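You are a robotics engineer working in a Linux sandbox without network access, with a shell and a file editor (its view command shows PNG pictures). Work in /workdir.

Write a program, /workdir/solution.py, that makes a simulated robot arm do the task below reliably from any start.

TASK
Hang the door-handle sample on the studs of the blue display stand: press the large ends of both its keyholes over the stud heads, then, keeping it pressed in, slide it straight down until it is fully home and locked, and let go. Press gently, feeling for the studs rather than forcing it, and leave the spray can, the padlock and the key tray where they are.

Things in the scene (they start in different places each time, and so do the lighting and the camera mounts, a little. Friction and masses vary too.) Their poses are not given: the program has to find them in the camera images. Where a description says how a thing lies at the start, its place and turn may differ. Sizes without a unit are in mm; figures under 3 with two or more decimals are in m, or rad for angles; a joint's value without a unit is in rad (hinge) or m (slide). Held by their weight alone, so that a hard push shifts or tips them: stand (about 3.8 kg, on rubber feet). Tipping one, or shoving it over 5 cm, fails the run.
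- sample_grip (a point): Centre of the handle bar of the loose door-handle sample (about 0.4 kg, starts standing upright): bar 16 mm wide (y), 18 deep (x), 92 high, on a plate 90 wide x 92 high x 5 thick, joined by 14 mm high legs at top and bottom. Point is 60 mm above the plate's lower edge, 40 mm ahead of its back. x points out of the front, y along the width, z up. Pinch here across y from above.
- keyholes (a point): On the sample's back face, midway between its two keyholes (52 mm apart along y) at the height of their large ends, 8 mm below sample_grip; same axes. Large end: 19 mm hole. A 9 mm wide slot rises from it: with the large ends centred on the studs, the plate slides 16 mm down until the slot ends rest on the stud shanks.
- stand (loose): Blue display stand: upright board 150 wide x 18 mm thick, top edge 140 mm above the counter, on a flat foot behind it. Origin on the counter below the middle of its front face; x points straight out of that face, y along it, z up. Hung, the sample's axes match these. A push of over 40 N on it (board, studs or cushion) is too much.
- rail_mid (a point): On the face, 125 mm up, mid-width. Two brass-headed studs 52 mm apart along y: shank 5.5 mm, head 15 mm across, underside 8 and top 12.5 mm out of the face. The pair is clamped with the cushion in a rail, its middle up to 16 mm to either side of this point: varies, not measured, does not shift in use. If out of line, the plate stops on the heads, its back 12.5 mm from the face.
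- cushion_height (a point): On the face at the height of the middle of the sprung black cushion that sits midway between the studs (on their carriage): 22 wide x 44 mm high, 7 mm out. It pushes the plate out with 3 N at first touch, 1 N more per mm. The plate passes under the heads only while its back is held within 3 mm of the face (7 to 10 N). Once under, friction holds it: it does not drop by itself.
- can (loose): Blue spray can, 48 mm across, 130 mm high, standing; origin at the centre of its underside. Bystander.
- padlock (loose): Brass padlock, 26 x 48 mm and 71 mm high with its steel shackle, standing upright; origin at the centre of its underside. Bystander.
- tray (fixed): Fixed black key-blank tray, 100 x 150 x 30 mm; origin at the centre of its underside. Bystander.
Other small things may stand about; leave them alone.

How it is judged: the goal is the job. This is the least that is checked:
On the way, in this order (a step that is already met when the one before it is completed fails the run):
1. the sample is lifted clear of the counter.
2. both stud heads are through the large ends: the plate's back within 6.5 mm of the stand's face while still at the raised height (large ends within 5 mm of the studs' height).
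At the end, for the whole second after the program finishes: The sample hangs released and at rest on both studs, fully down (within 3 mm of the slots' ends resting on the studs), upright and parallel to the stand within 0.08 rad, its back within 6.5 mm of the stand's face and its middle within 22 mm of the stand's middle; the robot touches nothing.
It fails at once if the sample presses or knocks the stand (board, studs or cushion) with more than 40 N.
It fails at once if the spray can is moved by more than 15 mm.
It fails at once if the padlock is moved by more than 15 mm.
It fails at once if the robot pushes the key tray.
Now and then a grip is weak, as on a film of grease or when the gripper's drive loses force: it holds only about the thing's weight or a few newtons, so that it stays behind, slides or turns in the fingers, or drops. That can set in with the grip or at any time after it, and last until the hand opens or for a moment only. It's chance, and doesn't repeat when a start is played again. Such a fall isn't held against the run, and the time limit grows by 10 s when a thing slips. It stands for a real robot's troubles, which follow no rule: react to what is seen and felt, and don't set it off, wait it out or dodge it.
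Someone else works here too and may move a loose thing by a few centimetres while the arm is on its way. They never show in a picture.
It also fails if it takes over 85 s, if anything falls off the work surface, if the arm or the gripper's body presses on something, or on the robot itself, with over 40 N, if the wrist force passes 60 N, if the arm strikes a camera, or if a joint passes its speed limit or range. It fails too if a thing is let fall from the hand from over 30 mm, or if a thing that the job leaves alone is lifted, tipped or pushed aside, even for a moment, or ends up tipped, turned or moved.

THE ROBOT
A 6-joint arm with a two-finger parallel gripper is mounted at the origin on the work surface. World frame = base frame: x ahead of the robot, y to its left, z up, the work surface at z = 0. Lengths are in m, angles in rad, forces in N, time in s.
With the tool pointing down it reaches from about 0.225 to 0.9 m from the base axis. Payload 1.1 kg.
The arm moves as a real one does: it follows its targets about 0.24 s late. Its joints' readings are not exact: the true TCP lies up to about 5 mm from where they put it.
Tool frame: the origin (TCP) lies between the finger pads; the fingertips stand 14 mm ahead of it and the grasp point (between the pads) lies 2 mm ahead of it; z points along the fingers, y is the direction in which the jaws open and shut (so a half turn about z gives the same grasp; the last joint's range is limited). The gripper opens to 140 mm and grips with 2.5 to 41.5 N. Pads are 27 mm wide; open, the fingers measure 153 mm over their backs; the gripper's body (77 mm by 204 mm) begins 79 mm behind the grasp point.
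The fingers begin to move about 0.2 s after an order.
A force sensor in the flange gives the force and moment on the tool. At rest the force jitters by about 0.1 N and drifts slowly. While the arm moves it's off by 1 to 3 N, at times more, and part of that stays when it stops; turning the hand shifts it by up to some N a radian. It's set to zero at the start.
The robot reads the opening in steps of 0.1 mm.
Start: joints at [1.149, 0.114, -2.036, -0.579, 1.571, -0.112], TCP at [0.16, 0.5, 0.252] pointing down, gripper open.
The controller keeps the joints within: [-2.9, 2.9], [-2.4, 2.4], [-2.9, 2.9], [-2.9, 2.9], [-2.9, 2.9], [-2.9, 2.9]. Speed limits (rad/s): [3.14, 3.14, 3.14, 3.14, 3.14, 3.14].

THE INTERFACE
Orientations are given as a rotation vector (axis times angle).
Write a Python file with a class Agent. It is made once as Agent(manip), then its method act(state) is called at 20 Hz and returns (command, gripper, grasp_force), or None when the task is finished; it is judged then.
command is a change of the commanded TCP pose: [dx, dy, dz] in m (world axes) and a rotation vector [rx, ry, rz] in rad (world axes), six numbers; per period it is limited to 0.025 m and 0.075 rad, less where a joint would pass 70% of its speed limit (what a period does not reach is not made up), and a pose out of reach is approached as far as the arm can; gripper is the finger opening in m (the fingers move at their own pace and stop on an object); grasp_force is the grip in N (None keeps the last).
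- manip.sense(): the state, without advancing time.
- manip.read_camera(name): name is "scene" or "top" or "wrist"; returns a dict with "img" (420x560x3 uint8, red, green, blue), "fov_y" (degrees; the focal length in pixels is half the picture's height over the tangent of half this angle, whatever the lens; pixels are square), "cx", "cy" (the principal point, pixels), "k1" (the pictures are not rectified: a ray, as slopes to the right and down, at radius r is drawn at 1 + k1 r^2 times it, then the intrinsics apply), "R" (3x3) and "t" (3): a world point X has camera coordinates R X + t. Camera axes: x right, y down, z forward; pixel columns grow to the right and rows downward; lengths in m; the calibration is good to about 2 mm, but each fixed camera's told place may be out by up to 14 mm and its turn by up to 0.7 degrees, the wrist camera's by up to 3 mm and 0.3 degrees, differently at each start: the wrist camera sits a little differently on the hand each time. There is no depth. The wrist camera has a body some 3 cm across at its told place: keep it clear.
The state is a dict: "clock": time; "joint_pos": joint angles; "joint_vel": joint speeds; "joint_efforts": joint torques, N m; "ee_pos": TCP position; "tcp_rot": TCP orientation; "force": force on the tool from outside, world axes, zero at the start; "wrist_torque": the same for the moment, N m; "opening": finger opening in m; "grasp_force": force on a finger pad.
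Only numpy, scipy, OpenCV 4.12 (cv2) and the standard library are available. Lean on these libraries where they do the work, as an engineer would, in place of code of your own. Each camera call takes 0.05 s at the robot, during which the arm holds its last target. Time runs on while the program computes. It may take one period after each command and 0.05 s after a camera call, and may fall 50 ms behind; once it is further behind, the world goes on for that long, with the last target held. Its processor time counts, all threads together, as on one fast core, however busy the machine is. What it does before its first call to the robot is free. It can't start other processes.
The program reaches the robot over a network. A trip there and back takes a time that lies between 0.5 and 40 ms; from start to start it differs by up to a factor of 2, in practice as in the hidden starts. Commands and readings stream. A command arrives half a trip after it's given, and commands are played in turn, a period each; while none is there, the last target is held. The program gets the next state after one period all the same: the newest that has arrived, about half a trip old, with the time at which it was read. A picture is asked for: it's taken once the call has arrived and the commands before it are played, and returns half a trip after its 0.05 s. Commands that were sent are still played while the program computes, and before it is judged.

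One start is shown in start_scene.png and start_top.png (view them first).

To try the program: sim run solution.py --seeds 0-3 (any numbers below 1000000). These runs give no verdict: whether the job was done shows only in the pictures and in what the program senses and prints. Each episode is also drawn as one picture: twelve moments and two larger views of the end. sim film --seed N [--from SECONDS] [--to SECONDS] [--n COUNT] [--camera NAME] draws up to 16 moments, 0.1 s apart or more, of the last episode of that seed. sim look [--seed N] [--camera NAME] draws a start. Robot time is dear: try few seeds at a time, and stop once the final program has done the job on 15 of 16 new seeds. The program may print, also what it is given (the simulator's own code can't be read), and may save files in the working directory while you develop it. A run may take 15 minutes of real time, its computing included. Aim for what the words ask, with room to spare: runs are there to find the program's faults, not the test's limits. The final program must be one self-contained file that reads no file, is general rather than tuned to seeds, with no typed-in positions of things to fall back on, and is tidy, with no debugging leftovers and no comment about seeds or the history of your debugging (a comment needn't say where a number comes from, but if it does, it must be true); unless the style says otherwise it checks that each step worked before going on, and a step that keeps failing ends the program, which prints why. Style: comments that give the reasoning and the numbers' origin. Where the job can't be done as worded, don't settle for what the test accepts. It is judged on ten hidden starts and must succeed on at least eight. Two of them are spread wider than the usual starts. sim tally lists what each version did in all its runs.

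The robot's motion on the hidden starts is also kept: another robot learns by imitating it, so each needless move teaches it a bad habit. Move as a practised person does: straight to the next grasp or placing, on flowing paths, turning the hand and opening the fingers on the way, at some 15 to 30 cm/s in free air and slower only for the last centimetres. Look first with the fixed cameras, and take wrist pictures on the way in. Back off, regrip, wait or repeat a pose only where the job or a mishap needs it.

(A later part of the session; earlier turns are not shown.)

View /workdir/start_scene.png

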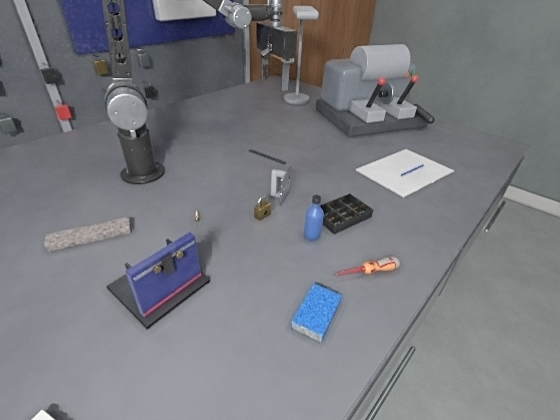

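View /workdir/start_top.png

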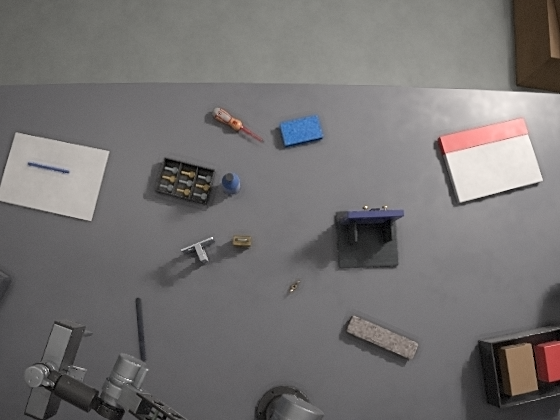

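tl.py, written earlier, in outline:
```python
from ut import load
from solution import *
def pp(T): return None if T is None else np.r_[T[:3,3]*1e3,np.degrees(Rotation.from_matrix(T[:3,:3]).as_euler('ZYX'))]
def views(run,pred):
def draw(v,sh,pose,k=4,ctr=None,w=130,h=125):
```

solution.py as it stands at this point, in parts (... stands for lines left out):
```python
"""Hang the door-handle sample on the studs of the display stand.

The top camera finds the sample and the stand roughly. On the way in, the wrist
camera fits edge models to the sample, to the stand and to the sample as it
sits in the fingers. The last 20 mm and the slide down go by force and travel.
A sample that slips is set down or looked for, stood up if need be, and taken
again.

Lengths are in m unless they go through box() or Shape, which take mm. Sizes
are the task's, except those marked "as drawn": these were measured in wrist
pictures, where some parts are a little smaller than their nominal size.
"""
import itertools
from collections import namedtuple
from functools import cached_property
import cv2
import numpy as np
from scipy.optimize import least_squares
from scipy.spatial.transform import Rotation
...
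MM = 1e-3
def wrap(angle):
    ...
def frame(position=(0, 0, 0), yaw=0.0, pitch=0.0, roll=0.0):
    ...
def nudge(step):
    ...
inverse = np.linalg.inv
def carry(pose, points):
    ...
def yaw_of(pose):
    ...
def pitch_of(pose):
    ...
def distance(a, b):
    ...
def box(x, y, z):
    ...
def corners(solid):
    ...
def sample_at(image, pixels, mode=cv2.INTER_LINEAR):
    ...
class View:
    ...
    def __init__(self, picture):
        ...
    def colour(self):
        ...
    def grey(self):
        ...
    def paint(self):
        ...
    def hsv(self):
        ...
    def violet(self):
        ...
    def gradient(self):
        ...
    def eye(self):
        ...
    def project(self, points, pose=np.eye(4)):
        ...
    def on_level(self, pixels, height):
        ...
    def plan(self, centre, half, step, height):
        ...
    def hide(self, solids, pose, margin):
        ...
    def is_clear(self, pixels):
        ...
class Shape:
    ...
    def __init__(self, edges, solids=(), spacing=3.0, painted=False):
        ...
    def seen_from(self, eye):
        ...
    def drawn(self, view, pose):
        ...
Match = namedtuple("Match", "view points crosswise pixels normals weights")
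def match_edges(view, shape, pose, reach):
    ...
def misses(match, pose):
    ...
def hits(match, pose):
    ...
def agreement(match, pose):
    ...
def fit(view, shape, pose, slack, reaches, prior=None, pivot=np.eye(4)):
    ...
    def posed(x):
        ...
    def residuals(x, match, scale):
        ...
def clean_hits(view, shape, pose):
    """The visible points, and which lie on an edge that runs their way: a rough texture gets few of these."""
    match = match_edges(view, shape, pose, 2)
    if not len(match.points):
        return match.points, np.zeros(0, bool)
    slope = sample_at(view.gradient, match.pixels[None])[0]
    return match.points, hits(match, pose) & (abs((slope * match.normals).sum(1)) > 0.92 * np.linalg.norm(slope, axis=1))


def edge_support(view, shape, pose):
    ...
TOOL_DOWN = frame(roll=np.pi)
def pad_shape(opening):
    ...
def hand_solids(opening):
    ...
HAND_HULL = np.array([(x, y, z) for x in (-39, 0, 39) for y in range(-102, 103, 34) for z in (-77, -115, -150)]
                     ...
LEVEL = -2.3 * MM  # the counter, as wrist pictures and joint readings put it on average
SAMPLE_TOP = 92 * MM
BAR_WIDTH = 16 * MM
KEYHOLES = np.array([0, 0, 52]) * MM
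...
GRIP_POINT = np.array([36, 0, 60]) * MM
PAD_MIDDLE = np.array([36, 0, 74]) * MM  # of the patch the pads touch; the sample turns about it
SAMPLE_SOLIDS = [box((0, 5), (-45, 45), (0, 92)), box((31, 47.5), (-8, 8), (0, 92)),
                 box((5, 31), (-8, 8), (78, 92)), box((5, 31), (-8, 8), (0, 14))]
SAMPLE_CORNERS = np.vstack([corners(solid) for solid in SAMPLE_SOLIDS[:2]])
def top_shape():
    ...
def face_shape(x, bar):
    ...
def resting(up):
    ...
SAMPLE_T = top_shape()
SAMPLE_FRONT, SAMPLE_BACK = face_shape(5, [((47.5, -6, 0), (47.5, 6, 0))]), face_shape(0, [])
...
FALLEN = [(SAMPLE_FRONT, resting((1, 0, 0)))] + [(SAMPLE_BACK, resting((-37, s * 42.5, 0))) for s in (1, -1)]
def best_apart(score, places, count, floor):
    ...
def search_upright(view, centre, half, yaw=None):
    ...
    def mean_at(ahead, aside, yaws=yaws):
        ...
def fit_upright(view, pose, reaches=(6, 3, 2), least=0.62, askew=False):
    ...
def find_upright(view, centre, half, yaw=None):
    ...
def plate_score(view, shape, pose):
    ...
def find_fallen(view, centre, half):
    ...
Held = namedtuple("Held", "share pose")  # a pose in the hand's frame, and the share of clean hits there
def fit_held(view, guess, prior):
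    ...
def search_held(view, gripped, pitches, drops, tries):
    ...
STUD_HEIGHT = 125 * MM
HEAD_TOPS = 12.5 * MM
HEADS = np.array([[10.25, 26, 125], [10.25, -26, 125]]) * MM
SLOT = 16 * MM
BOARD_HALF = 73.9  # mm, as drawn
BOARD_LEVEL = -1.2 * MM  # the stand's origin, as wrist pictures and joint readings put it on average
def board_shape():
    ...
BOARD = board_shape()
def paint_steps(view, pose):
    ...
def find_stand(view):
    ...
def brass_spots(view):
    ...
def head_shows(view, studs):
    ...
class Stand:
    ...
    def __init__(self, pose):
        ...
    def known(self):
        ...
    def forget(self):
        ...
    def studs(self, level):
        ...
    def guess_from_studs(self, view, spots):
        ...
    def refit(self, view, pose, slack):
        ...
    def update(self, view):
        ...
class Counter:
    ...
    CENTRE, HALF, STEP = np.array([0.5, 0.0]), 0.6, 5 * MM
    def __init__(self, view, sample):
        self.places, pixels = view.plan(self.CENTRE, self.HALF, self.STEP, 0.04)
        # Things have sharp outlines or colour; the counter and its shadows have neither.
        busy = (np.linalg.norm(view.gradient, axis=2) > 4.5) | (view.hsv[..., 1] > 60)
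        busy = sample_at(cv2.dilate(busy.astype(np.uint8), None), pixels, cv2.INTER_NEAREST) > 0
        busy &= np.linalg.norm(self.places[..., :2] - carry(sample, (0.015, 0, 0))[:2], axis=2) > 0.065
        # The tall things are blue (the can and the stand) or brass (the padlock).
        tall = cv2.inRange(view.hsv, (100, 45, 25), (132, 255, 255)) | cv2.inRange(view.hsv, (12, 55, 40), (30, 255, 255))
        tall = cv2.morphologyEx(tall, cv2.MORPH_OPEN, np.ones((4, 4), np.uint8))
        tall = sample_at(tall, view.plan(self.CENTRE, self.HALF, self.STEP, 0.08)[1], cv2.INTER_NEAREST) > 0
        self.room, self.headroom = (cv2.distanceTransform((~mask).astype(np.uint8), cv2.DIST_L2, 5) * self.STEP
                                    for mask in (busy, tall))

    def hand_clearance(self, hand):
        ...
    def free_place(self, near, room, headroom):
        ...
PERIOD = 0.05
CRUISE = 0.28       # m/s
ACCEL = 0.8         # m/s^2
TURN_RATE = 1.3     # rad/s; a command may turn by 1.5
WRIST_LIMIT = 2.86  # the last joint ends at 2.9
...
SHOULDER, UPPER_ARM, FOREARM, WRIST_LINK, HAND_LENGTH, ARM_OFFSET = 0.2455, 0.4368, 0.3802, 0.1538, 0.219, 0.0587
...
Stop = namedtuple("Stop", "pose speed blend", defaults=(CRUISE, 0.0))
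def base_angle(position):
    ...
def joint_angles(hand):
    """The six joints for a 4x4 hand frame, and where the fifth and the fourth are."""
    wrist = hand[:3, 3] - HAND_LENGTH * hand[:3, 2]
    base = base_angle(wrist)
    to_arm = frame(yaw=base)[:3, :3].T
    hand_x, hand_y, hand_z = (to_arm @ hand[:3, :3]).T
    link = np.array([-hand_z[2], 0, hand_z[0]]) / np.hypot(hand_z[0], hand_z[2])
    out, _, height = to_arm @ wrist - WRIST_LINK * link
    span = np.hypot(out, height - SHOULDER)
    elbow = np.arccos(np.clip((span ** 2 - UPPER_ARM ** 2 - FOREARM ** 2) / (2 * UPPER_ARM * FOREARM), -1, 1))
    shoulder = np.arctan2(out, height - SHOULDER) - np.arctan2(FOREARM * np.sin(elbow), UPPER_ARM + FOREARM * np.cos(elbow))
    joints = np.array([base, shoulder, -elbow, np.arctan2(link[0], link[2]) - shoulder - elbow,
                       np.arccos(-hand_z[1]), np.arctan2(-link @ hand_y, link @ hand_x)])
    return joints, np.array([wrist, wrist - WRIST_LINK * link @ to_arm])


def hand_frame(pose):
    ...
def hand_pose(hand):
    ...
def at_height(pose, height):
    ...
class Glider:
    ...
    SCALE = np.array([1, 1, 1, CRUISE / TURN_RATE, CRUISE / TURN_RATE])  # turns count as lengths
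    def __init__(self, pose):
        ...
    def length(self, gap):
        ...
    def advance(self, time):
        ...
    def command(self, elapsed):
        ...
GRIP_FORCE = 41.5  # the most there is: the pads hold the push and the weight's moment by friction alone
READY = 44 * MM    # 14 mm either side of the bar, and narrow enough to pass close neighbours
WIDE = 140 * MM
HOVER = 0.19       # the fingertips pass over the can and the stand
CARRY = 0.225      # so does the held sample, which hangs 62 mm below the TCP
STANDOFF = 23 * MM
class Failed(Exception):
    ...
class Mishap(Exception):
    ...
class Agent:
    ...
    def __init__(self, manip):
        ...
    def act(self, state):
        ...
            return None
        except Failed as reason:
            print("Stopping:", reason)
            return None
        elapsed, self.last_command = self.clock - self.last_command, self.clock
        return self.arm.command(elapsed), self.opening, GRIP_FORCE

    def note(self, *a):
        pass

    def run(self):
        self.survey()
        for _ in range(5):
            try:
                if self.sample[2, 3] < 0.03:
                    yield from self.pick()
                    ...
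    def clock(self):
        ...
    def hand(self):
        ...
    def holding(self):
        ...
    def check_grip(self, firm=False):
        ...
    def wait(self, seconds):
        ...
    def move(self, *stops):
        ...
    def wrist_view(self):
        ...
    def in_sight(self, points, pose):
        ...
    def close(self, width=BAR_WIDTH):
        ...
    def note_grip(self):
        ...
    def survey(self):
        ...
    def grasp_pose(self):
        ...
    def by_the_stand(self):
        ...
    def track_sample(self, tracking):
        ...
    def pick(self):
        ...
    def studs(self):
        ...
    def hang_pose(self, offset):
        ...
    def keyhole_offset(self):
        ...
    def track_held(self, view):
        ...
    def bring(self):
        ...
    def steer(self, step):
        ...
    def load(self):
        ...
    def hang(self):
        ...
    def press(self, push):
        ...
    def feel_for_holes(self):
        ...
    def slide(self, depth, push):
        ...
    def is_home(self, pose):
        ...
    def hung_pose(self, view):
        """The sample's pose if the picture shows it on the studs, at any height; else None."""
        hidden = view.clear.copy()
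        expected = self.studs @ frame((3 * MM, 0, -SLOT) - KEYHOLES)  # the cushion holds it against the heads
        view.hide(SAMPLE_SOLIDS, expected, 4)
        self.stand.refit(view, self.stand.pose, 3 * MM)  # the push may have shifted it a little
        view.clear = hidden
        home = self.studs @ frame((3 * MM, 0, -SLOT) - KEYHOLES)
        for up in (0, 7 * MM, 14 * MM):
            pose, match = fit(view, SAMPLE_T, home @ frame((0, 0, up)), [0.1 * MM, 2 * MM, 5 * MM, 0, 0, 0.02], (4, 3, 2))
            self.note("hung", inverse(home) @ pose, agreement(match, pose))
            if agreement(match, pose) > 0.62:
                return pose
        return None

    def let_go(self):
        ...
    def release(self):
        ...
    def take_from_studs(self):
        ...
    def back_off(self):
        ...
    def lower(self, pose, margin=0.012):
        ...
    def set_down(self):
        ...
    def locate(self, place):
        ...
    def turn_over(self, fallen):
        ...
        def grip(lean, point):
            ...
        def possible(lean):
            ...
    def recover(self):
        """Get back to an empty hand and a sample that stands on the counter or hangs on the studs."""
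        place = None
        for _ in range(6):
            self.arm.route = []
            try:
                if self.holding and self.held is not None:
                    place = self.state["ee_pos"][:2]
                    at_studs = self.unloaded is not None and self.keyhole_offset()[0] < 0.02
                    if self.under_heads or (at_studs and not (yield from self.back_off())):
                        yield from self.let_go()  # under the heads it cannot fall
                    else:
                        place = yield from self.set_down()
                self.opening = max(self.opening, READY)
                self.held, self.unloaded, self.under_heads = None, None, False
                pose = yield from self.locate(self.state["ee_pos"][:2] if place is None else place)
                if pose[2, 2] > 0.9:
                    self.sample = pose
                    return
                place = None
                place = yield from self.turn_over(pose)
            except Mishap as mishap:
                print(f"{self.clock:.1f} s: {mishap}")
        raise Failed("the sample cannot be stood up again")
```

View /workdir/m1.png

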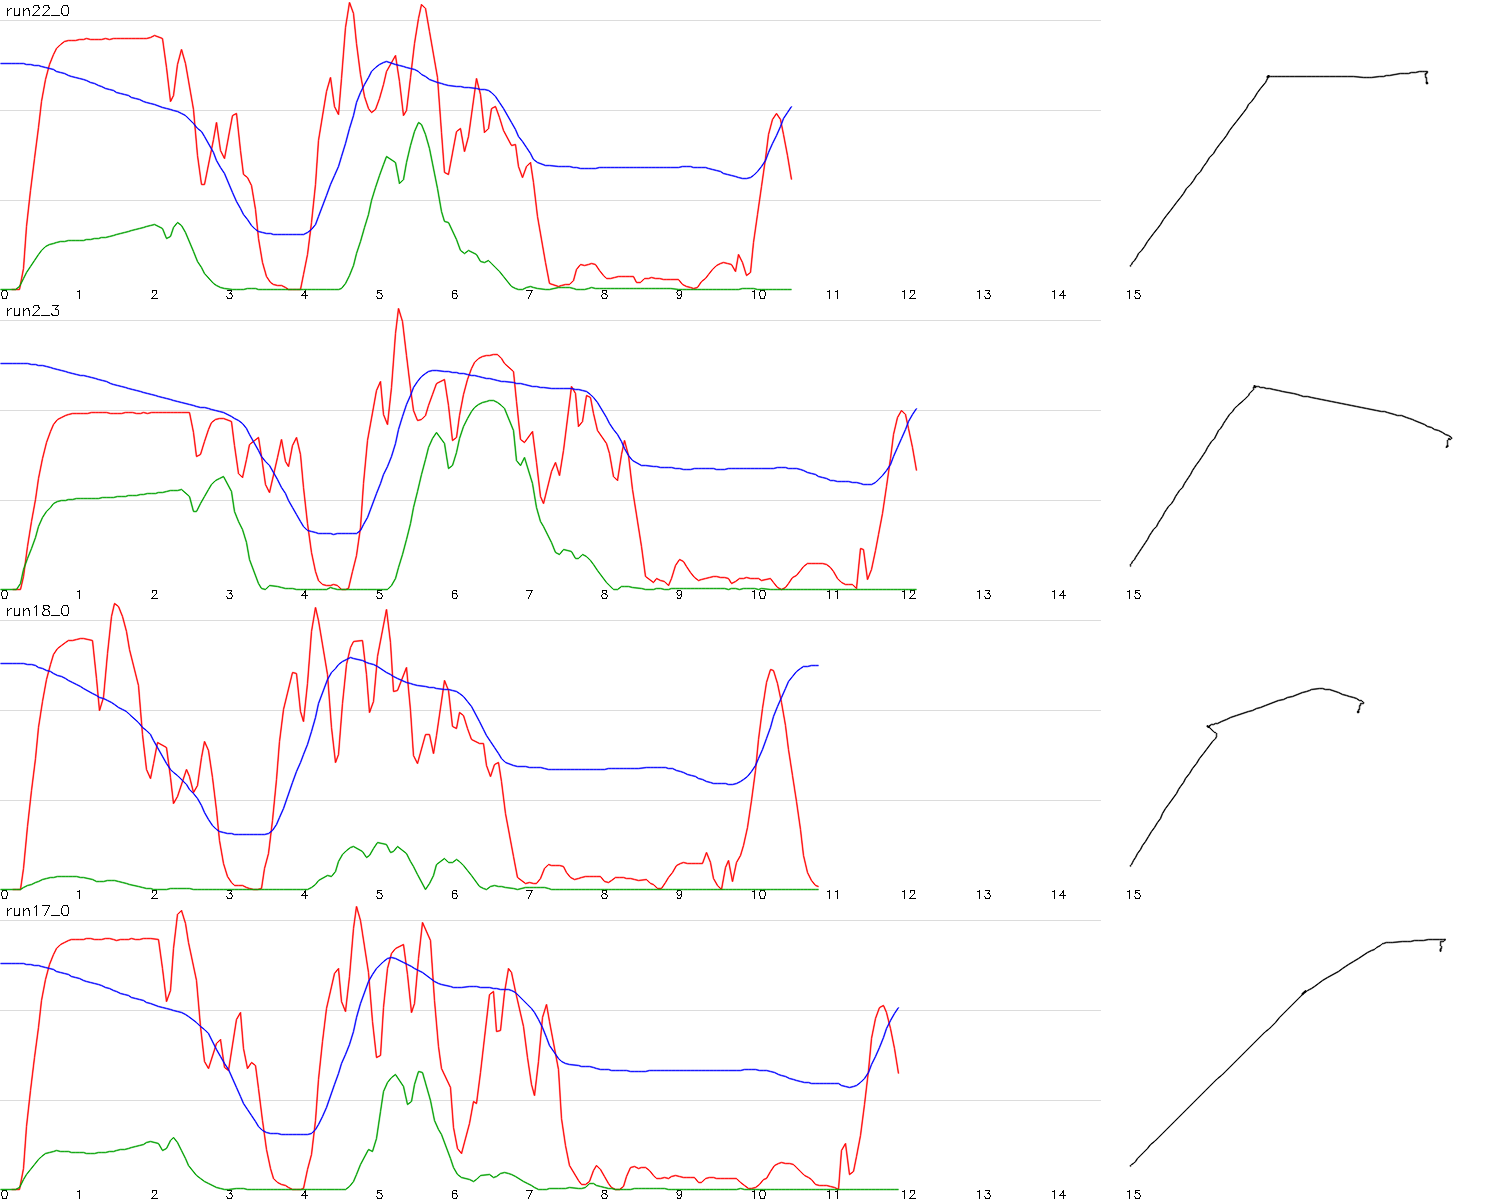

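```bash
cd /workdir && python3 - <<'E'
s=open('solution.py').read()
def rep(a,b,n=1):
    global s
    assert s.count(a)==n,(a,s.count(a)); s=s.replace(a,b)
rep('''                self.opening = max(self.opening, READY)
''','''                if self.opening == 0:
                    self.opening = min(self.state["opening"] + READY - BAR_WIDTH, WIDE)
''')
rep('''A sample that slips is set down or looked for, stood up if need be, and taken
again.''','''A sample that slips is set down or looked for, turned upright if it has
fallen over, and taken again.''')
open('v3.py','w').write(s)
import re
rep('''    def note(self, *a):
        pass

''','')
s=re.sub(r'(?m)^ *self\.note\(.*\n','',s)
open('solution.py','w').write(s)
E
grep -n "note" solution.py; awk 'length>120{print FILENAME":"FNR": "length}' solution.py; python3 -m pyflakes solution.py 2>&1 | head; python3 - <<'E'
import ast,re,collections
s=open('/workdir/solution.py').read()
c=collections.Counter(re.findall(r'[A-Za-z_]\w*',s))
t=ast.parse(s)
print([n.name for n in ast.walk(t) if isinstance(n,(ast.FunctionDef,ast.ClassDef)) and c[n.name]<2],[n.id for n in ast.walk(t) if isinstance(n,ast.Name) and c[n.id]<2])
E
cat > t41.py <<'E'
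from tl import *
I=[]
for k in range(24):
    v=View(load(f'start{k}')['top']); st=find_stand(v)
    j=1.149; reach=525
    v.hide([box((-100, reach + 60), (-60, 130), (0, 600))], frame(yaw=j), 0); v.hide([box((-60, 60), (-110, 110), (-300, 14))], frame((.16,.5,.252),j+.112)@TOOL_DOWN, 0)
    g=search_upright(v,(.5,.1),.45)[0]; v.t=k
    im=cv2.resize(v.image[...,::-1],None,fx=3,fy=3,interpolation=cv2.INTER_CUBIC); P=v.project(SAMPLE_T.points,g)*3+1
    for q in P[::3]: cv2.circle(im,tuple(q.astype(int)),1,(0,0,255),-1)
    x,y=P.mean(0).astype(int); I.append(im[y-100:y+100,x-100:x+100])
sheet(I,8)
E
python3 t41.py; sed -n '/^# ----.* the job/,$p' solution.py
```

View /workdir/m1.png

```text
928:    def note_grip(self):
1028:        self.note_grip()
1281:        self.note_grip()
solution.py:297: 121
solution.py:681: 122
solution.py:734: 124
solution.py:1003: 121
solution.py:1254: 122
['Agent'] ['StopIteration', 'filter', 'tuple']
# ------------------------------------------------------------------- the job

GRIP_FORCE = 41.5  # the most there is: the pads hold the push and the weight's moment by friction alone
READY = 44 * MM    # 14 mm either side of the bar, and narrow enough to pass close neighbours
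WIDE = 140 * MM
HOVER = 0.19       # the fingertips pass over the can and the stand
CARRY = 0.225      # so does the held sample, which hangs 62 mm below the TCP
STANDOFF = 23 * MM


class Failed(Exception):
    """The job cannot go on."""


class Mishap(Exception):
    """A step went wrong in a way that a new grip can mend."""


class Agent:
    """The job is a generator that yields once per period; act() moves the arm for it."""

    def __init__(self, manip):
        self.manip = manip
        self.script = self.run()
        self.opening = READY
        self.last_command = self.last_picture = 0.0
        self.level = LEVEL  # the counter's height as measured under the sample
        self.under_heads, self.ends_felt = False, 0
        self.unloaded = None  # the force reading just before the plate met the stand
        self.held = self.gripped = None  # the sample in the hand's frame: now, and when it was taken

    def act(self, state):
        self.state = state
        try:
            next(self.script)
        except StopIteration:
            return None
        except Failed as reason:
            print("Stopping:", reason)
            return None
        elapsed, self.last_command = self.clock - self.last_command, self.clock
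        return self.arm.command(elapsed), self.opening, GRIP_FORCE

    def run(self):
        self.survey()
        for _ in range(5):
            try:
                if self.sample[2, 3] < 0.03:
                    yield from self.pick()
                    yield from self.bring()
                else:
                    yield from self.take_from_studs()
                yield from self.hang()
                yield from self.release()
                return
            except Mishap as mishap:
                print(f"{self.clock:.1f} s: {mishap}")
            yield from self.recover()
            if self.is_home(self.sample):
                return
        raise Failed("five grips in a row went wrong")

    # ---- helpers

    @property
    def clock(self):
        return self.state["clock"]

    @property
    def hand(self):
        return nudge(np.r_[self.state["ee_pos"], self.state["tcp_rot"]])

    @property
    def holding(self):
        return self.opening == 0 and self.state["opening"] > 12 * MM

    def check_grip(self, firm=False):
        if not self.holding:
            raise Mishap("the sample has left the fingers")
        if firm and self.state["grasp_force"] < 0.6 * GRIP_FORCE:
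            raise Mishap("the grip is too weak to press with")

    def wait(self, seconds):
        for _ in range(round(seconds / PERIOD)):
            yield

    def move(self, *stops):
        self.arm.route = list(stops)
        while self.arm.route:
            yield

    def wrist_view(self):
        view = View(self.manip.read_camera("wrist"))
        view.hand = inverse(view.to_camera) @ self.told_mount
        view.to_camera = self.mount @ inverse(view.hand)
        view.hide(hand_solids(self.state["opening"]), view.hand, 2)
        self.last_picture = self.clock
        return view

    def in_sight(self, points, pose):
        """Whether the points are in the wrist picture and above the gripper's body in it."""
        local = carry(self.mount @ inverse(self.hand) @ pose, points)
        right, down = (local[:, :2] / np.maximum(local[:, 2:], MM)).T
        return bool(((abs(right) < 0.83) & (down > -0.6) & (down < 0.36)).all())

    def close(self, width=BAR_WIDTH):
        """Shut the fingers on a part of the sample that is this wide."""
        for _ in range(3):
            self.opening = 0.0
            yield from self.wait(0.3)
            deadline = self.clock + 0.6
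            while self.state["grasp_force"] < GRIP_FORCE / 2 and self.clock < deadline:
                yield
            excess = self.state["opening"] - width
            if not -2 * MM < excess < 8 * MM:
                raise Mishap("the fingers missed the sample")
            # A square grip reads 0.2 mm under the width. A bar that the last joint
            # could not line up with may jam askew; a second bite turns it the rest.
            if excess < 0.6 * MM and self.state["grasp_force"] >= GRIP_FORCE / 2:
                return
            self.opening = width + 10 * MM
            yield from self.wait(0.3)
        raise Mishap("the grip will not come square and firm")

    def note_grip(self):
        """The jaws centre and square the bar; the rest of its place follows from where it stood."""
        bar = carry(inverse(self.hand) @ self.sample, GRIP_POINT)
        self.held = self.gripped = frame((bar[0], 0, bar[2])) @ TOOL_DOWN @ frame(-GRIP_POINT)

    # ---- finding and taking the sample

    def survey(self):
        joints = self.state["joint_pos"]
        self.arm = Glider([*self.state["ee_pos"], joints[0] - joints[5], 0])
        top, wrist = View(self.manip.read_camera("top")), View(self.manip.read_camera("wrist"))

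        # The wrist camera may sit 3 mm from its told place; the pads in its picture show where.
        self.told_mount = wrist.to_camera @ self.hand
        pads, match = fit(wrist, pad_shape(self.state["opening"]), self.hand, [4 * MM] * 3 + [0] * 3, (10, 5, 3, 2))
        seen = hits(match, pads).mean() > 0.6
        self.mount = wrist.to_camera @ pads if seen else self.told_mount

        stand = find_stand(top)
        if stand is None:
            raise Failed("the top camera does not show the stand")
        self.stand = Stand(stand)
        # The arm's own shiny parts can look like the sample.
        reach = np.hypot(*self.state["ee_pos"][:2]) / MM
        top.hide([box((-100, reach + 60), (-60, 130), (0, 600))], frame(yaw=joints[0]), 0)
        top.hide([box((-60, 60), (-110, 110), (-300, 14))], self.hand, 0)
        self.guesses = search_upright(top, (0.5, 0.1), 0.45)
        if not self.guesses:
            raise Failed("the top camera does not show the sample")
        self.sample = self.guesses.pop(0)
        self.counter = Counter(top, self.sample)

    def grasp_pose(self):
        hand = self.sample @ frame(GRIP_POINT + [0, 0, 2 * MM]) @ TOOL_DOWN  # the grasp point is 2 mm past the TCP
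        # The body then clears the can by 9 mm, but not the stand: near that, grip higher.
        board = carry(inverse(hand) @ self.stand.pose, [(0, y, 0.14) for y in np.linspace(-0.075, 0.075, 7)])
        if (abs(board[:, :2]) < [0.039 + 0.045, 0.102 + 0.045]).all(1).any():
            hand[2, 3] += 9 * MM
        return hand_pose(hand)

    @property
    def by_the_stand(self):
        """Whether the sample stands under the studs and maybe on the stand's foot, as after a fall."""
        out, aside, _ = carry(inverse(self.stand.pose), self.sample[:3, 3])
        return -0.02 < out < 0.045 and abs(aside) < 0.12

    def track_sample(self, tracking):
        """Update the standing sample's pose from a wrist picture; False if it does not show."""
        view = self.wrist_view()
        pose = fit_upright(view, self.sample, askew=self.by_the_stand) if tracking else None
        # The top camera can be 3 cm out, and someone may have moved the sample as far again.
        for yaw in (yaw_of(self.sample), None):
            if pose is None:
                yield
                pose = find_upright(view, self.sample[:2, 3], 0.08, yaw)
        self.last_picture = self.clock
        if pose is not None:
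            self.sample = pose
        return pose is not None

    def pick(self):
        """Come over the sample, correcting by wrist pictures, go down and grip."""
        arm, outline = self.arm, np.array([[0, 45, 92], [0, -45, 92], [49, 0, 92]]) * MM
        self.opening = READY
        tracking = confirmed = descending = False
        blind, lowest = 0, 0.115
        deadline = self.clock + 15
        while True:
            grasp = self.grasp_pose()
            hover = at_height(grasp, HOVER)
            descending = tracking and (descending or arm.length(hover - arm.pose) < 0.04)
            # The fingers go below the sample's top only once it has been seen from right above.
            if descending:
                arm.route = [Stop(grasp if confirmed else at_height(grasp, 0.125), 0.18)]
            else:
                arm.route = [Stop(hover, blend=0.04), Stop(at_height(grasp, 0.125), 0.18)] if tracking else [Stop(hover)]
            position = self.state["ee_pos"]
            if confirmed and position[2] < grasp[2] + 0.012:
                break  # the fingers start late enough for the arm to arrive
            above = arm.length(hover - arm.pose) < 0.04 or descending
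            near = above and np.linalg.norm(position[:2] - grasp[:2]) < 0.04
            due = self.clock - self.last_picture > (0.22 if near else 0.45)
            if due and position[2] > (lowest if confirmed else 0.115) and self.in_sight(outline, self.sample):
                before = self.sample
                tracking = yield from self.track_sample(tracking)
                if confirmed and not tracking:
                    lowest = position[2] + 0.01  # in case it is only the view from here that is poor
                if not tracking or distance(before, self.sample) > 8 * MM:
                    confirmed = False
                    descending = descending and tracking and position[2] > 0.15
                else:
                    confirmed = confirmed or near
                blind = blind + 1 if near and not tracking else 0
            if blind > 4 and self.guesses:
                self.sample, blind = self.guesses.pop(0), 0
            elif blind > 4 or self.clock > deadline:
                raise Mishap("the sample is not where it was seen")
            yield
        self.guesses = []
        yield from self.close()
        self.note_grip()
        if not self.by_the_stand:
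            self.level = self.sample[2, 3]

    # ---- taking it to the stand

    @property
    def studs(self):
        # The sample and the stand share the counter, and that fixes the height
        # between them better than the camera does.
        return self.stand.studs(self.level)

    def hang_pose(self, offset):
        """The hand pose that holds the sample upright, its keyholes at this offset from the studs' feet."""
        return hand_pose(self.studs @ frame(offset - KEYHOLES) @ inverse(self.held))

    def keyhole_offset(self):
        return carry(inverse(self.studs) @ self.hand @ self.held, KEYHOLES)

    def track_held(self, view):
        """Follow the sample in the fingers; False if it does not show where it should."""
        held = fit_held(view, self.held, self.gripped)
        if held.share < 0.65:
            again = search_held(view, self.gripped, np.arange(-0.16, 0.03, 0.02), [0], 1)
            held = again if again.share > held.share else held
        # Its weight may turn it a few degrees at lift-off, which the hand's pitch makes up for.
        # The share is mostly above 0.6, and down to 0.4 where the plate mirrors the counter.
        slip = inverse(self.gripped) @ held.pose
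        moved = abs(pitch_of(slip)) > 0.17 or np.linalg.norm(carry(slip, PAD_MIDDLE) - PAD_MIDDLE) > 4 * MM
        if held.share < 0.33 or (moved and held.share > 0.45):
            raise Mishap("the sample has slipped in the fingers")
        if held.share > 0.55:
            self.held = held.pose
        return held.share > 0.55

    def bring(self):
        """Lift, fly along the stand's face with the studs in view, and come down in front of them."""
        arm, stand = self.arm, self.stand
        lift = at_height(arm.pose, CARRY)
        out, aside, _ = self.keyhole_offset()
        side = np.sign(aside)
        if self.by_the_stand:
            lift[:3] += self.studs[:3, 0] * max(0.06 - out, 0)  # out from under the studs first
            yield from self.move(Stop(at_height(lift, arm.pose[2] + 0.012), 0.1))
        stand.forget()
        self.last_picture = self.clock
        leg = unseen = blind = 0
        aside = side * 0.115  # the fingers hide the studs from less than about 8 cm to the side
        deadline = self.clock + 20
        while True:
            self.check_grip()
            lookout = self.hang_pose((0.03, aside, 0.09))
            stops = [Stop(lift, blend=0.04), Stop(lookout, blend=0.04),
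                     Stop(self.hang_pose((0.03, 0, 0.085)), 0.22, 0.03), Stop(self.hang_pose((STANDOFF, 0, 0)), 0.2)]
            if not stand.known:
                if leg > 1:
                    leg, lift = 0, at_height(arm.pose, CARRY)
                    stops[0] = Stop(lift, blend=0.02)
                del stops[2:]
            arm.route = stops[leg:]
            yield
            leg = len(stops) - max(len(arm.route), 1)
            offset = self.keyhole_offset()
            arrived = leg == 3 and not arm.route and abs(offset[2]) < 5 * MM
            near = leg > 1 or (leg == 1 and self.in_sight(carry(self.studs, HEADS - [0, 0, STUD_HEIGHT]), np.eye(4))
                               and arm.length(lookout - arm.pose) < 0.13)
            waiting = leg == 1 and not stand.known and arm.length(lookout - arm.pose) < 0.01
            # Each picture holds the arm for a moment, so they are few until the studs come into view.
            if arrived or self.clock - self.last_picture > (0.45, 0.24 if near else 0.9, 0.24, 0.45)[leg]:
                view = self.wrist_view()
                seen = self.track_held(view)
                unseen += arrived and not seen
                if near or waiting:
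                    yield
                    view.hide(SAMPLE_SOLIDS, view.hand @ self.held, 2)
                    stand.update(view)
                    if waiting and not stand.known:
                        blind += 1
                        aside = side * (0.15, 0.19, 0.09)[blind // 2 % 3]
                if arrived and seen and stand.known:
                    arm.pose = self.hang_pose((STANDOFF, 0, 0))
                    return
            if unseen > 2:
                raise Mishap("the sample has shifted out of place in the fingers")
            if blind > 8 or self.clock > deadline:
                yield from self.set_down()
                raise Failed("the wrist camera cannot find the studs")

    # ---- hanging it

    def steer(self, step):
        """Shift the commanded pose by a step in the studs' frame."""
        self.aim += step
        self.arm.pose[:3] += self.studs[:3, :3] @ step

    def load(self):
        """The force on the hand since it was last free, in the studs' frame: x pushes back, z holds up."""
< truncated lines 331-363 >
...self.state["force"])
                self.unloaded = np.mean(readings[-6:], 0)
            force = self.load()[0]
            stalled = len(depths) > 10 and depths[-7] - depth < 0.3 * MM
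            # 8 N is the cushion 2 mm from the face, and the lag adds 2 N. The
            # stand can start to slide at 11 N, so the depth has a limit too.
            if (depth < 6 * MM and (force > push or stalled)) or depth < -2.5 * MM:
                if force < 5.5:
                    raise Mishap("the push on the cushion does not build up")
                return depth
            if stalled or force > (6 if depth > 9.5 * MM else 11):
                if searches == 2 or depth > HEAD_TOPS + 5 * MM:
                    raise Mishap("the plate stops short of the stand's face")
                yield from self.feel_for_holes()
                depths, searches = [], searches + 1
                continue
            if depth > HEAD_TOPS + MM and len(depths) > 2:
                step[1:] = -0.08 * offset[1:]  # the arm settles up to 1 mm off its command
            if self.aim[0] > HEAD_TOPS + 2 * MM:
                speed, lead = 0.03, 10 * MM
            else:
                speed, lead = 0.015, (4 * MM if depth > 10 * MM else 7 * MM)
            step[0] = np.clip(depth - lead - self.aim[0], -speed * PERIOD, 0)
            self.steer(step)
            yield

    def feel_for_holes(self):
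        """The plate rests on the heads: spiral outwards under a light push until it drops in."""
        rest = self.keyhole_offset()[0]
        self.steer(np.array([rest - 1.5 * MM - self.aim[0], 0, 0]))
        centre, angle = self.aim[1:].copy(), 0.0
        # The holes are 2 mm wider all round than the heads, so turns 2.5 mm apart cannot miss.
        while (radius := 1.5 * MM + 2.5 * MM * angle / (2 * np.pi)) < 8 * MM:
            self.check_grip(firm=True)
            offset = self.keyhole_offset()
            if offset[0] < rest - (MM if self.load()[0] < 1 else 2 * MM):
                # Take back what the command has run ahead, and put the studs where they were felt.
                commanded = carry(inverse(self.studs) @ hand_frame(self.arm.pose) @ self.held, KEYHOLES)
                self.steer(np.r_[0, offset[1:] - commanded[1:]])
                self.stand.rail += offset[1]
                self.level += offset[2]
                return
            angle += 0.011 * PERIOD / radius
            goal = centre + radius * np.array([np.sin(angle), np.cos(angle)])
            self.steer(np.r_[np.clip((self.load()[0] - 4) * 0.05 * MM, -0.2 * MM, 0.2 * MM),
                             np.clip(goal - self.aim[1:], -0.8 * MM, 0.8 * MM)])
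            yield
        raise Mishap("the keyholes do not find the studs")

    def slide(self, depth, push):
        """Slide down, keeping up the push, until the slots' ends are felt; False if it sticks before."""
        self.aim[2] = self.keyhole_offset()[2]
        heights = []
        while True:
            self.check_grip(firm=True)
            offset, load = self.keyhole_offset(), self.load()
            heights.append(offset[2])
            # The heads' rims are 2 mm below the large ends' edges.
            self.under_heads |= offset[2] < -4 * MM and load[0] > 5.5
            if load[0] < 4 and not self.under_heads:
                raise Mishap("the push has gone before the plate is under the heads")
            # Sliding takes 5 to 8 N off the hand; the slots' ends take more and stop it.
            stalled = len(heights) > 10 and heights[-4] - heights[-1] < 0.6 * MM
            if offset[2] < -SLOT + 3 * MM and (load[2] > 13 or (stalled and load[2] > 10)):
                self.ends_felt += 1
                return True
            if offset[2] < -SLOT - 8 * MM:
                raise Mishap("the fingers slide down the bar")
            if (stalled and load[2] > 16) or len(heights) > 120:
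                return False
            # The plate trails the command by about 10 mm, so it meets the ends at the low speed.
            speed = 0.03 if self.aim[2] > -SLOT - 2 * MM else 0.012
            step = np.array([np.clip((load[0] - push) * 0.03 * MM, -0.15 * MM, 0.3 * MM),
                             -0.1 * offset[1],
                             -speed * PERIOD * np.clip((20 - load[2]) / 8, 0, 1)])
            if offset[0] < depth - 4 * MM:
                step[0] = max(step[0], 0)  # any deeper would be the stand giving way
            self.steer(step)
            yield

    def is_home(self, pose):
        """Pictures put a sample that is home 0 to 3 mm below where it should be.

        Any doubt is worth a regrip, but less so each time that the slots' ends have been felt.
        """
        height = carry(inverse(self.studs) @ pose, KEYHOLES)[2]
        return pose[2, 3] > 0.03 and height < -SLOT + 2 * MM * self.ends_felt

    def hung_pose(self, view):
        """The sample's pose if the picture shows it on the studs, at any height; else None."""
        hidden = view.clear.copy()
        expected = self.studs @ frame((3 * MM, 0, -SLOT) - KEYHOLES)  # the cushion holds it against the heads
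        view.hide(SAMPLE_SOLIDS, expected, 4)
        self.stand.refit(view, self.stand.pose, 3 * MM)  # the push may have shifted it a little
        view.clear = hidden
        home = self.studs @ frame((3 * MM, 0, -SLOT) - KEYHOLES)
        for up in (0, 7 * MM, 14 * MM):
            pose, match = fit(view, SAMPLE_T, home @ frame((0, 0, up)), [0.1 * MM, 2 * MM, 5 * MM, 0, 0, 0.02], (4, 3, 2))
            if agreement(match, pose) > 0.62:
                return pose
        return None

    def let_go(self):
        """Open, taking the arm's spring out at the same time so that it does not jump."""
        self.opening = self.state["opening"] + READY - BAR_WIDTH
        self.arm.velocity[:] = 0
        self.arm.route = [Stop(np.r_[self.state["ee_pos"], self.arm.pose[3:]], 0.06)]
        yield from self.wait(0.25)

    def release(self):
        yield from self.let_go()
        yield from self.move(Stop(at_height(self.arm.pose, 0.215), 0.22))
        pose = self.hung_pose(self.wrist_view())
        if pose is None or not self.is_home(pose):
            raise Mishap("the sample does not hang fully home")

    # ---- after a mishap

    def take_from_studs(self):
        """Grip the sample where it hangs, short of home."""
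        grasp = hand_pose(self.sample @ frame(GRIP_POINT + [0, 0, 2 * MM]) @ TOOL_DOWN)
        self.opening = READY
        yield from self.move(Stop(at_height(grasp, 0.215), blend=0.01), Stop(grasp, 0.15))
        yield from self.close()
        self.note_grip()
        self.under_heads = True

    def back_off(self):
        """Take the plate off the heads the way it went on; False if they hold it."""
        depth, aside, height = self.keyhole_offset()
        self.arm.route = [Stop(self.hang_pose((depth, aside, max(height, 0))), 0.04),
                          Stop(self.hang_pose((0.02, aside, max(height, 0))), 0.025),
                          Stop(self.hang_pose((0.045, aside, max(height, 0))), 0.12)]
        while self.arm.route:
            if self.load()[0] < -5:
                return False
            yield
        return True

    def lower(self, pose, margin=0.012):
        """Come down at `pose` until the counter takes the sample's weight, let go and draw back."""
        lowest = carry(hand_frame(pose) @ self.held, SAMPLE_CORNERS)[:, 2].min()
        touch = at_height(pose, pose[2] - lowest)
        yield from self.move(Stop(at_height(touch, max(self.arm.pose[2], touch[2] + 0.03)), blend=0.01),
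                             Stop(at_height(touch, touch[2] + margin), 0.2))
        yield from self.wait(0.2)
        hanging = self.state["force"][2]
        self.arm.route = [Stop(at_height(touch, max(touch[2] - 0.06, 0.025)), 0.018)]
        while self.arm.route and self.holding and self.state["force"][2] - hanging < 5:
            yield
        yield from self.let_go()
        yield from self.move(Stop(hand_pose(hand_frame(self.arm.pose) @ frame((0, 0, -0.06))), 0.2))

    def set_down(self):
        """Put a sample that is still in the fingers on a free part of the counter; returns where."""
        yield from self.wait(0.3)
        view = self.wrist_view()
        held = search_held(view, self.gripped, np.arange(-1.3, 0.25, 0.04), np.arange(0, 0.04, 0.005), 4)
        if not self.holding:
            return self.state["ee_pos"][:2]
        # If it cannot be made out, allow for its hanging as low as it can.
        self.held = held.pose if held.share > 0.5 else nudge((0, 0, 0.04, 0, 0, 0)) @ self.gripped
        position = self.arm.pose[:3]
        if np.linalg.norm(position[:2] - carry(self.sample, GRIP_POINT)[:2]) < 0.02:
            place = carry(self.sample, GRIP_POINT)[:2]
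        else:
            place = self.counter.free_place(position, 0.09, 0.15)
            yield from self.move(Stop(at_height(self.arm.pose, CARRY + 0.03), blend=0.02))
        tilt = pitch_of(TOOL_DOWN @ self.held)
        heading = self.arm.pose[3] + base_angle(place) - base_angle(position)
        yield from self.lower(np.r_[place, position[2], heading, -tilt if abs(tilt) < 0.45 else 0])
        return place

    def locate(self, place):
        """Look down from above where the sample was last held: it stands, lies or hangs there."""
        heading = self.arm.pose[3]
        rise = [Stop(at_height(self.arm.pose, max(self.arm.pose[2], HOVER)), blend=0.02)]
        for shift in [(0, 0), (0, -0.12), (-0.1, 0), (0, 0.12), (0.12, 0)]:
            spot = place + frame(yaw=heading)[:2, :2] @ shift
            spot *= np.clip(np.linalg.norm(spot), 0.3, 0.78) / np.linalg.norm(spot)  # within reach
            lookout = hand_pose(hand_frame(np.r_[spot, 0.25, heading, 0]))
            self.arm.route, rise = [*rise, Stop(lookout)], []
            while self.arm.route:
                if self.state["ee_pos"][2] > 0.175:
                    self.opening = WIDE  # out of the picture's way
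                yield
            yield from self.wait(0.35)
            view = self.wrist_view()
            pose = None
            if self.stand.known and distance(view.hand, self.studs) < 0.2:
                pose = self.hung_pose(view)
            if pose is None:
                pose = find_upright(view, lookout[:2], 0.2)
            if pose is None:
                pose = find_fallen(view, lookout[:2], 0.21)
            if pose is not None:
                return pose
        raise Failed("the sample is lost, or has come to rest in a way that the hand cannot right")

    def turn_over(self, fallen):
        """Turn the fallen sample about the jaws' line, by taking it with the hand leaning one way and
        putting it down with the hand leaning the other: from its bar onto its back, or from there upright."""
        if fallen[2, 0] > 0:
            heading, turn, width = yaw_of(fallen), np.pi / 2, BAR_WIDTH
            point, top = (40, 0, 54), (48, 0, 54)
        else:
            # Over its low edge, held by its two ends; the plate rises at 49 degrees.
            heading, turn, width = np.arctan2(-fallen[1, 0], -fallen[0, 0]), np.radians(131), SAMPLE_TOP
            point, top = (14, np.sign(fallen[2, 1]) * 10, 46), (0, np.sign(fallen[2, 1]) * 45, 46)

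        def grip(lean, point):
            """The hand frame, with the last joint near its middle, and the sign of a forward pitch for it."""
            hand = frame(carry(fallen, np.array(point) * MM), heading, -lean) @ TOOL_DOWN
            if abs(wrap(heading - base_angle(hand[:3, 3]))) > np.pi / 2:
                return hand @ frame(yaw=np.pi), -1
            return hand, 1

        def possible(lean):
            hand = grip(lean, point)[0]
            raised = frame((0, 0, CARRY - hand[2, 3])) @ hand @ frame((0, 0, -0.06))
            bent = joint_angles(raised)[0][2] < -0.5
            return bent and joint_angles(hand)[1][1, 2] > 0.15 and self.counter.hand_clearance(hand) > 0.025

        # Past 60 degrees the hand would meet the counter. From its bar the sample
        # is thus left 20 to 25 degrees short of its back, and sinks the rest.
        lean = next(filter(possible, np.radians([50, 45, 30] if turn > 2 else [45, 30])), None)
        if lean is None:
            # No room to lean: take it by its top, from straight above, and lay it in the open first.
            (hand, sign), pitch = grip(0, top), 0
        else:
            (hand, sign), pitch = grip(lean, point), min(turn - lean, np.radians(60))
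        grasp, back = hand_pose(hand), hand_pose(hand @ frame((0, 0, -0.07)))
        self.opening = width + READY - BAR_WIDTH
        yield from self.move(Stop(at_height(back, HOVER), blend=0.02), Stop(back, 0.2, 0.015), Stop(grasp, 0.1))
        yield from self.wait(0.1)
        yield from self.close(width)
        self.held = self.gripped = inverse(self.hand) @ fallen

        # Leaning across the arm's plane costs no reach, and suits the last joint in the next grip.
        place = self.counter.free_place(grasp, 0.09, 0.2)
        quarter = np.copysign(np.pi / 2, grasp[3] - base_angle(grasp))
        goal = max((np.r_[place, CARRY, base_angle(place) + way, sign * pitch] for way in (quarter, -quarter)),
                   key=lambda pose: min(self.counter.hand_clearance(hand_frame(at_height(pose, 0.035))), 0.04))
        self.arm.route = [Stop(at_height(grasp, CARRY), blend=0.03), Stop(goal)]
        while self.arm.length(goal - self.arm.pose) > 0.02:
            self.check_grip()
            yield
        yield from self.lower(goal, 0.025 if lean is None else 0.012)  # held by its top it may have swung
        return place

    def recover(self):
        """Get back to an empty hand and a sample that stands on the counter or hangs on the studs."""
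        place = None
        for _ in range(6):
            self.arm.route = []
            try:
                if self.holding and self.held is not None:
                    place = self.state["ee_pos"][:2]
                    at_studs = self.unloaded is not None and self.keyhole_offset()[0] < 0.02
                    if self.under_heads or (at_studs and not (yield from self.back_off())):
                        yield from self.let_go()  # under the heads it cannot fall
                    else:
                        place = yield from self.set_down()
                if self.opening == 0:
                    self.opening = min(self.state["opening"] + READY - BAR_WIDTH, WIDE)
                self.held, self.unloaded, self.under_heads = None, None, False
                pose = yield from self.locate(self.state["ee_pos"][:2] if place is None else place)
                if pose[2, 2] > 0.9:
                    self.sample = pose
                    return
                place = None
                place = yield from self.turn_over(pose)
            except Mishap as mishap:
                print(f"{self.clock:.1f} s: {mishap}")
        raise Failed("the sample cannot be stood up again")
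```

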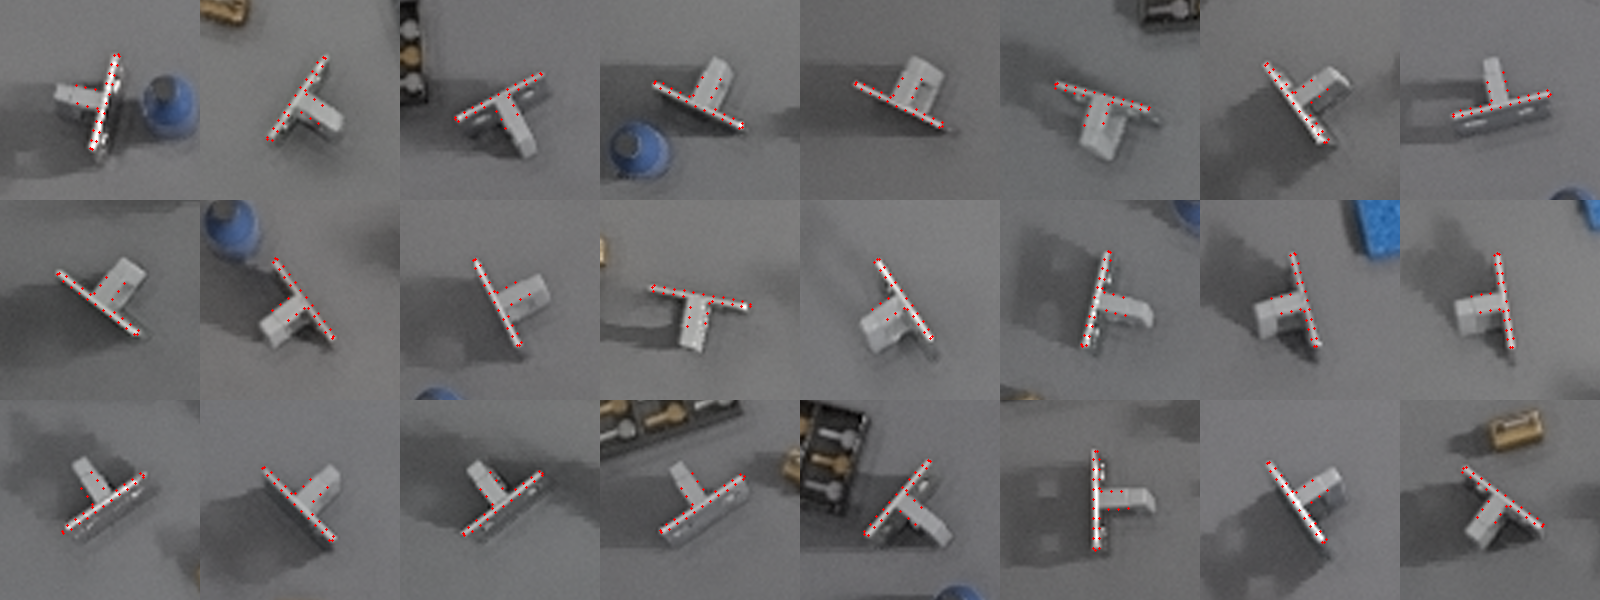

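```bash
cd /workdir && python3 - <<'E'
for f in ('solution.py','v3.py'):
    s=open(f).read()
    def rep(a,b,n=1):
        global s
        assert s.count(a)==n,(a,s.count(a)); s=s.replace(a,b)
    rep('note_grip','record_grip',3)
    rep('''    return match.points, hits(match, pose) & (abs((slope * match.normals).sum(1)) > 0.92 * np.linalg.norm(slope, axis=1))
''','''    aligned = abs((slope * match.normals).sum(1)) > 0.92 * np.linalg.norm(slope, axis=1)  # within 23 degrees
    return match.points, hits(match, pose) & aligned
''')
    rep('''        tall = cv2.inRange(view.hsv, (100, 45, 25), (132, 255, 255)) | cv2.inRange(view.hsv, (12, 55, 40), (30, 255, 255))
        tall = cv2.morphologyEx(tall, cv2''','''        blue = cv2.inRange(view.hsv, (100, 45, 25), (132, 255, 255))
        brass = cv2.inRange(view.hsv, (12, 55, 40), (30, 255, 255))
        tall = cv2.morphologyEx(blue | brass, cv2''')
    rep('''    shoulder = np.arctan2(out, height - SHOULDER) - np.arctan2(FOREARM * np.sin(elbow), UPPER_ARM + FOREARM * np.cos(elbow))
''','''    shoulder = (np.arctan2(out, height - SHOULDER)
                - np.arctan2(FOREARM * np.sin(elbow), UPPER_ARM + FOREARM * np.cos(elbow)))
''')
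    rep('''            else:
                arm.route = [Stop(hover, blend=0.04), Stop(at_height(grasp, 0.125), 0.18)] if tracking else [Stop(hover)]
''','''            elif tracking:
                arm.route = [Stop(hover, blend=0.04), Stop(at_height(grasp, 0.125), 0.18)]
            else:
                arm.route = [Stop(hover)]
''')
    rep('''        tracking = confirmed = descending = False
''','''        # Tracking: the last picture showed the sample. Confirmed: one from right above found it unmoved.
        tracking = confirmed = descending = False
''')
    rep('''            # The fingers go below the sample's top only once it has been seen from right above.
''','''            # Until it is confirmed, the fingertips stay 19 mm above the sample's top.
''')
    rep('''        # Its weight may turn it a few degrees at lift-off, which the hand's pitch makes up for.
''','''        # A turn of up to 10 degrees in the pads is made up for by the hand's pitch.
''')
    rep('''        hidden = view.clear.copy()
        expected = self.studs @ frame((3 * MM, 0, -SLOT) - KEYHOLES)  # the cushion holds it against the heads
        view.hide(SAMPLE_SOLIDS, expected, 4)
''','''        home = frame((3 * MM, 0, -SLOT) - KEYHOLES)  # the cushion holds it against the heads
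        clear = view.clear.copy()
        view.hide(SAMPLE_SOLIDS, self.studs @ home, 4)
''')
    rep('''        view.clear = hidden
        home = self.studs @ frame((3 * MM, 0, -SLOT) - KEYHOLES)
''','''        view.clear = clear
''')
    rep('''            pose, match = fit(view, SAMPLE_T, home @ frame((0, 0, up)), [0.1''','''            guess = self.studs @ home @ frame((0, 0, up))
            pose, match = fit(view, SAMPLE_T, guess, [0.1''')
    s=s.replace('inverse(home) @ pose','inverse(self.studs @ home) @ pose')
    rep('''STANDOFF = 23 * MM
''','''STANDOFF = 23 * MM  # the plate comes down 10 mm clear of the heads
''')
    rep('''        """Turn the fallen sample about the jaws' line, by taking it with the hand leaning one way and
        putting it down with the hand leaning the other: from its bar onto its back, or from there upright."""
''','''        """Turn the fallen sample from its bar onto its back, or from there upright; returns where it is put.

        It is taken with the hand leaning one way and put down with the hand leaning the other.
        """
''')
    rep('''    def back_off(self):
        """Take the plate''','''    def back_off(self):
        """Take the plate''')
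    open(f,'w').write(s)
E
awk 'length>120{print FILENAME":"FNR": "length}' solution.py; sim run solution.py --seeds 100-103
```

```text
seed 100: ran (16.76 s, 0.09 s of it while the program computed)
  peaks (forces smoothed over 0.04 s; joint_speed as a share of its limit): {'wrist_N': 15.17, 'joint_speed': 0.54}
seed 101: ran (13.6 s)
  peaks (forces smoothed over 0.04 s; joint_speed as a share of its limit): {'wrist_N': 15.67, 'joint_speed': 0.51}
seed 102: ran (12.72 s, 0.09 s of it while the program computed)
  peaks (forces smoothed over 0.04 s; joint_speed as a share of its limit): {'wrist_N': 14.22, 'joint_speed': 0.29}; upsets: ['sample was moved 26 mm at 1.8 s']
seed 103: ran (13.53 s)
  peaks (forces smoothed over 0.04 s; joint_speed as a share of its limit): {'wrist_N': 15.23, 'joint_speed': 0.34}; upsets: ['sample was moved 18 mm at 1.4 s']
seed 100 drawn, picture: /workdir/pics/film_67_100.png
seed 101 drawn, picture: /workdir/pics/film_67_101.png
seed 102 drawn, picture: /workdir/pics/film_67_102.png
seed 103 drawn, picture: /workdir/pics/film_67_103.png
4 run
```

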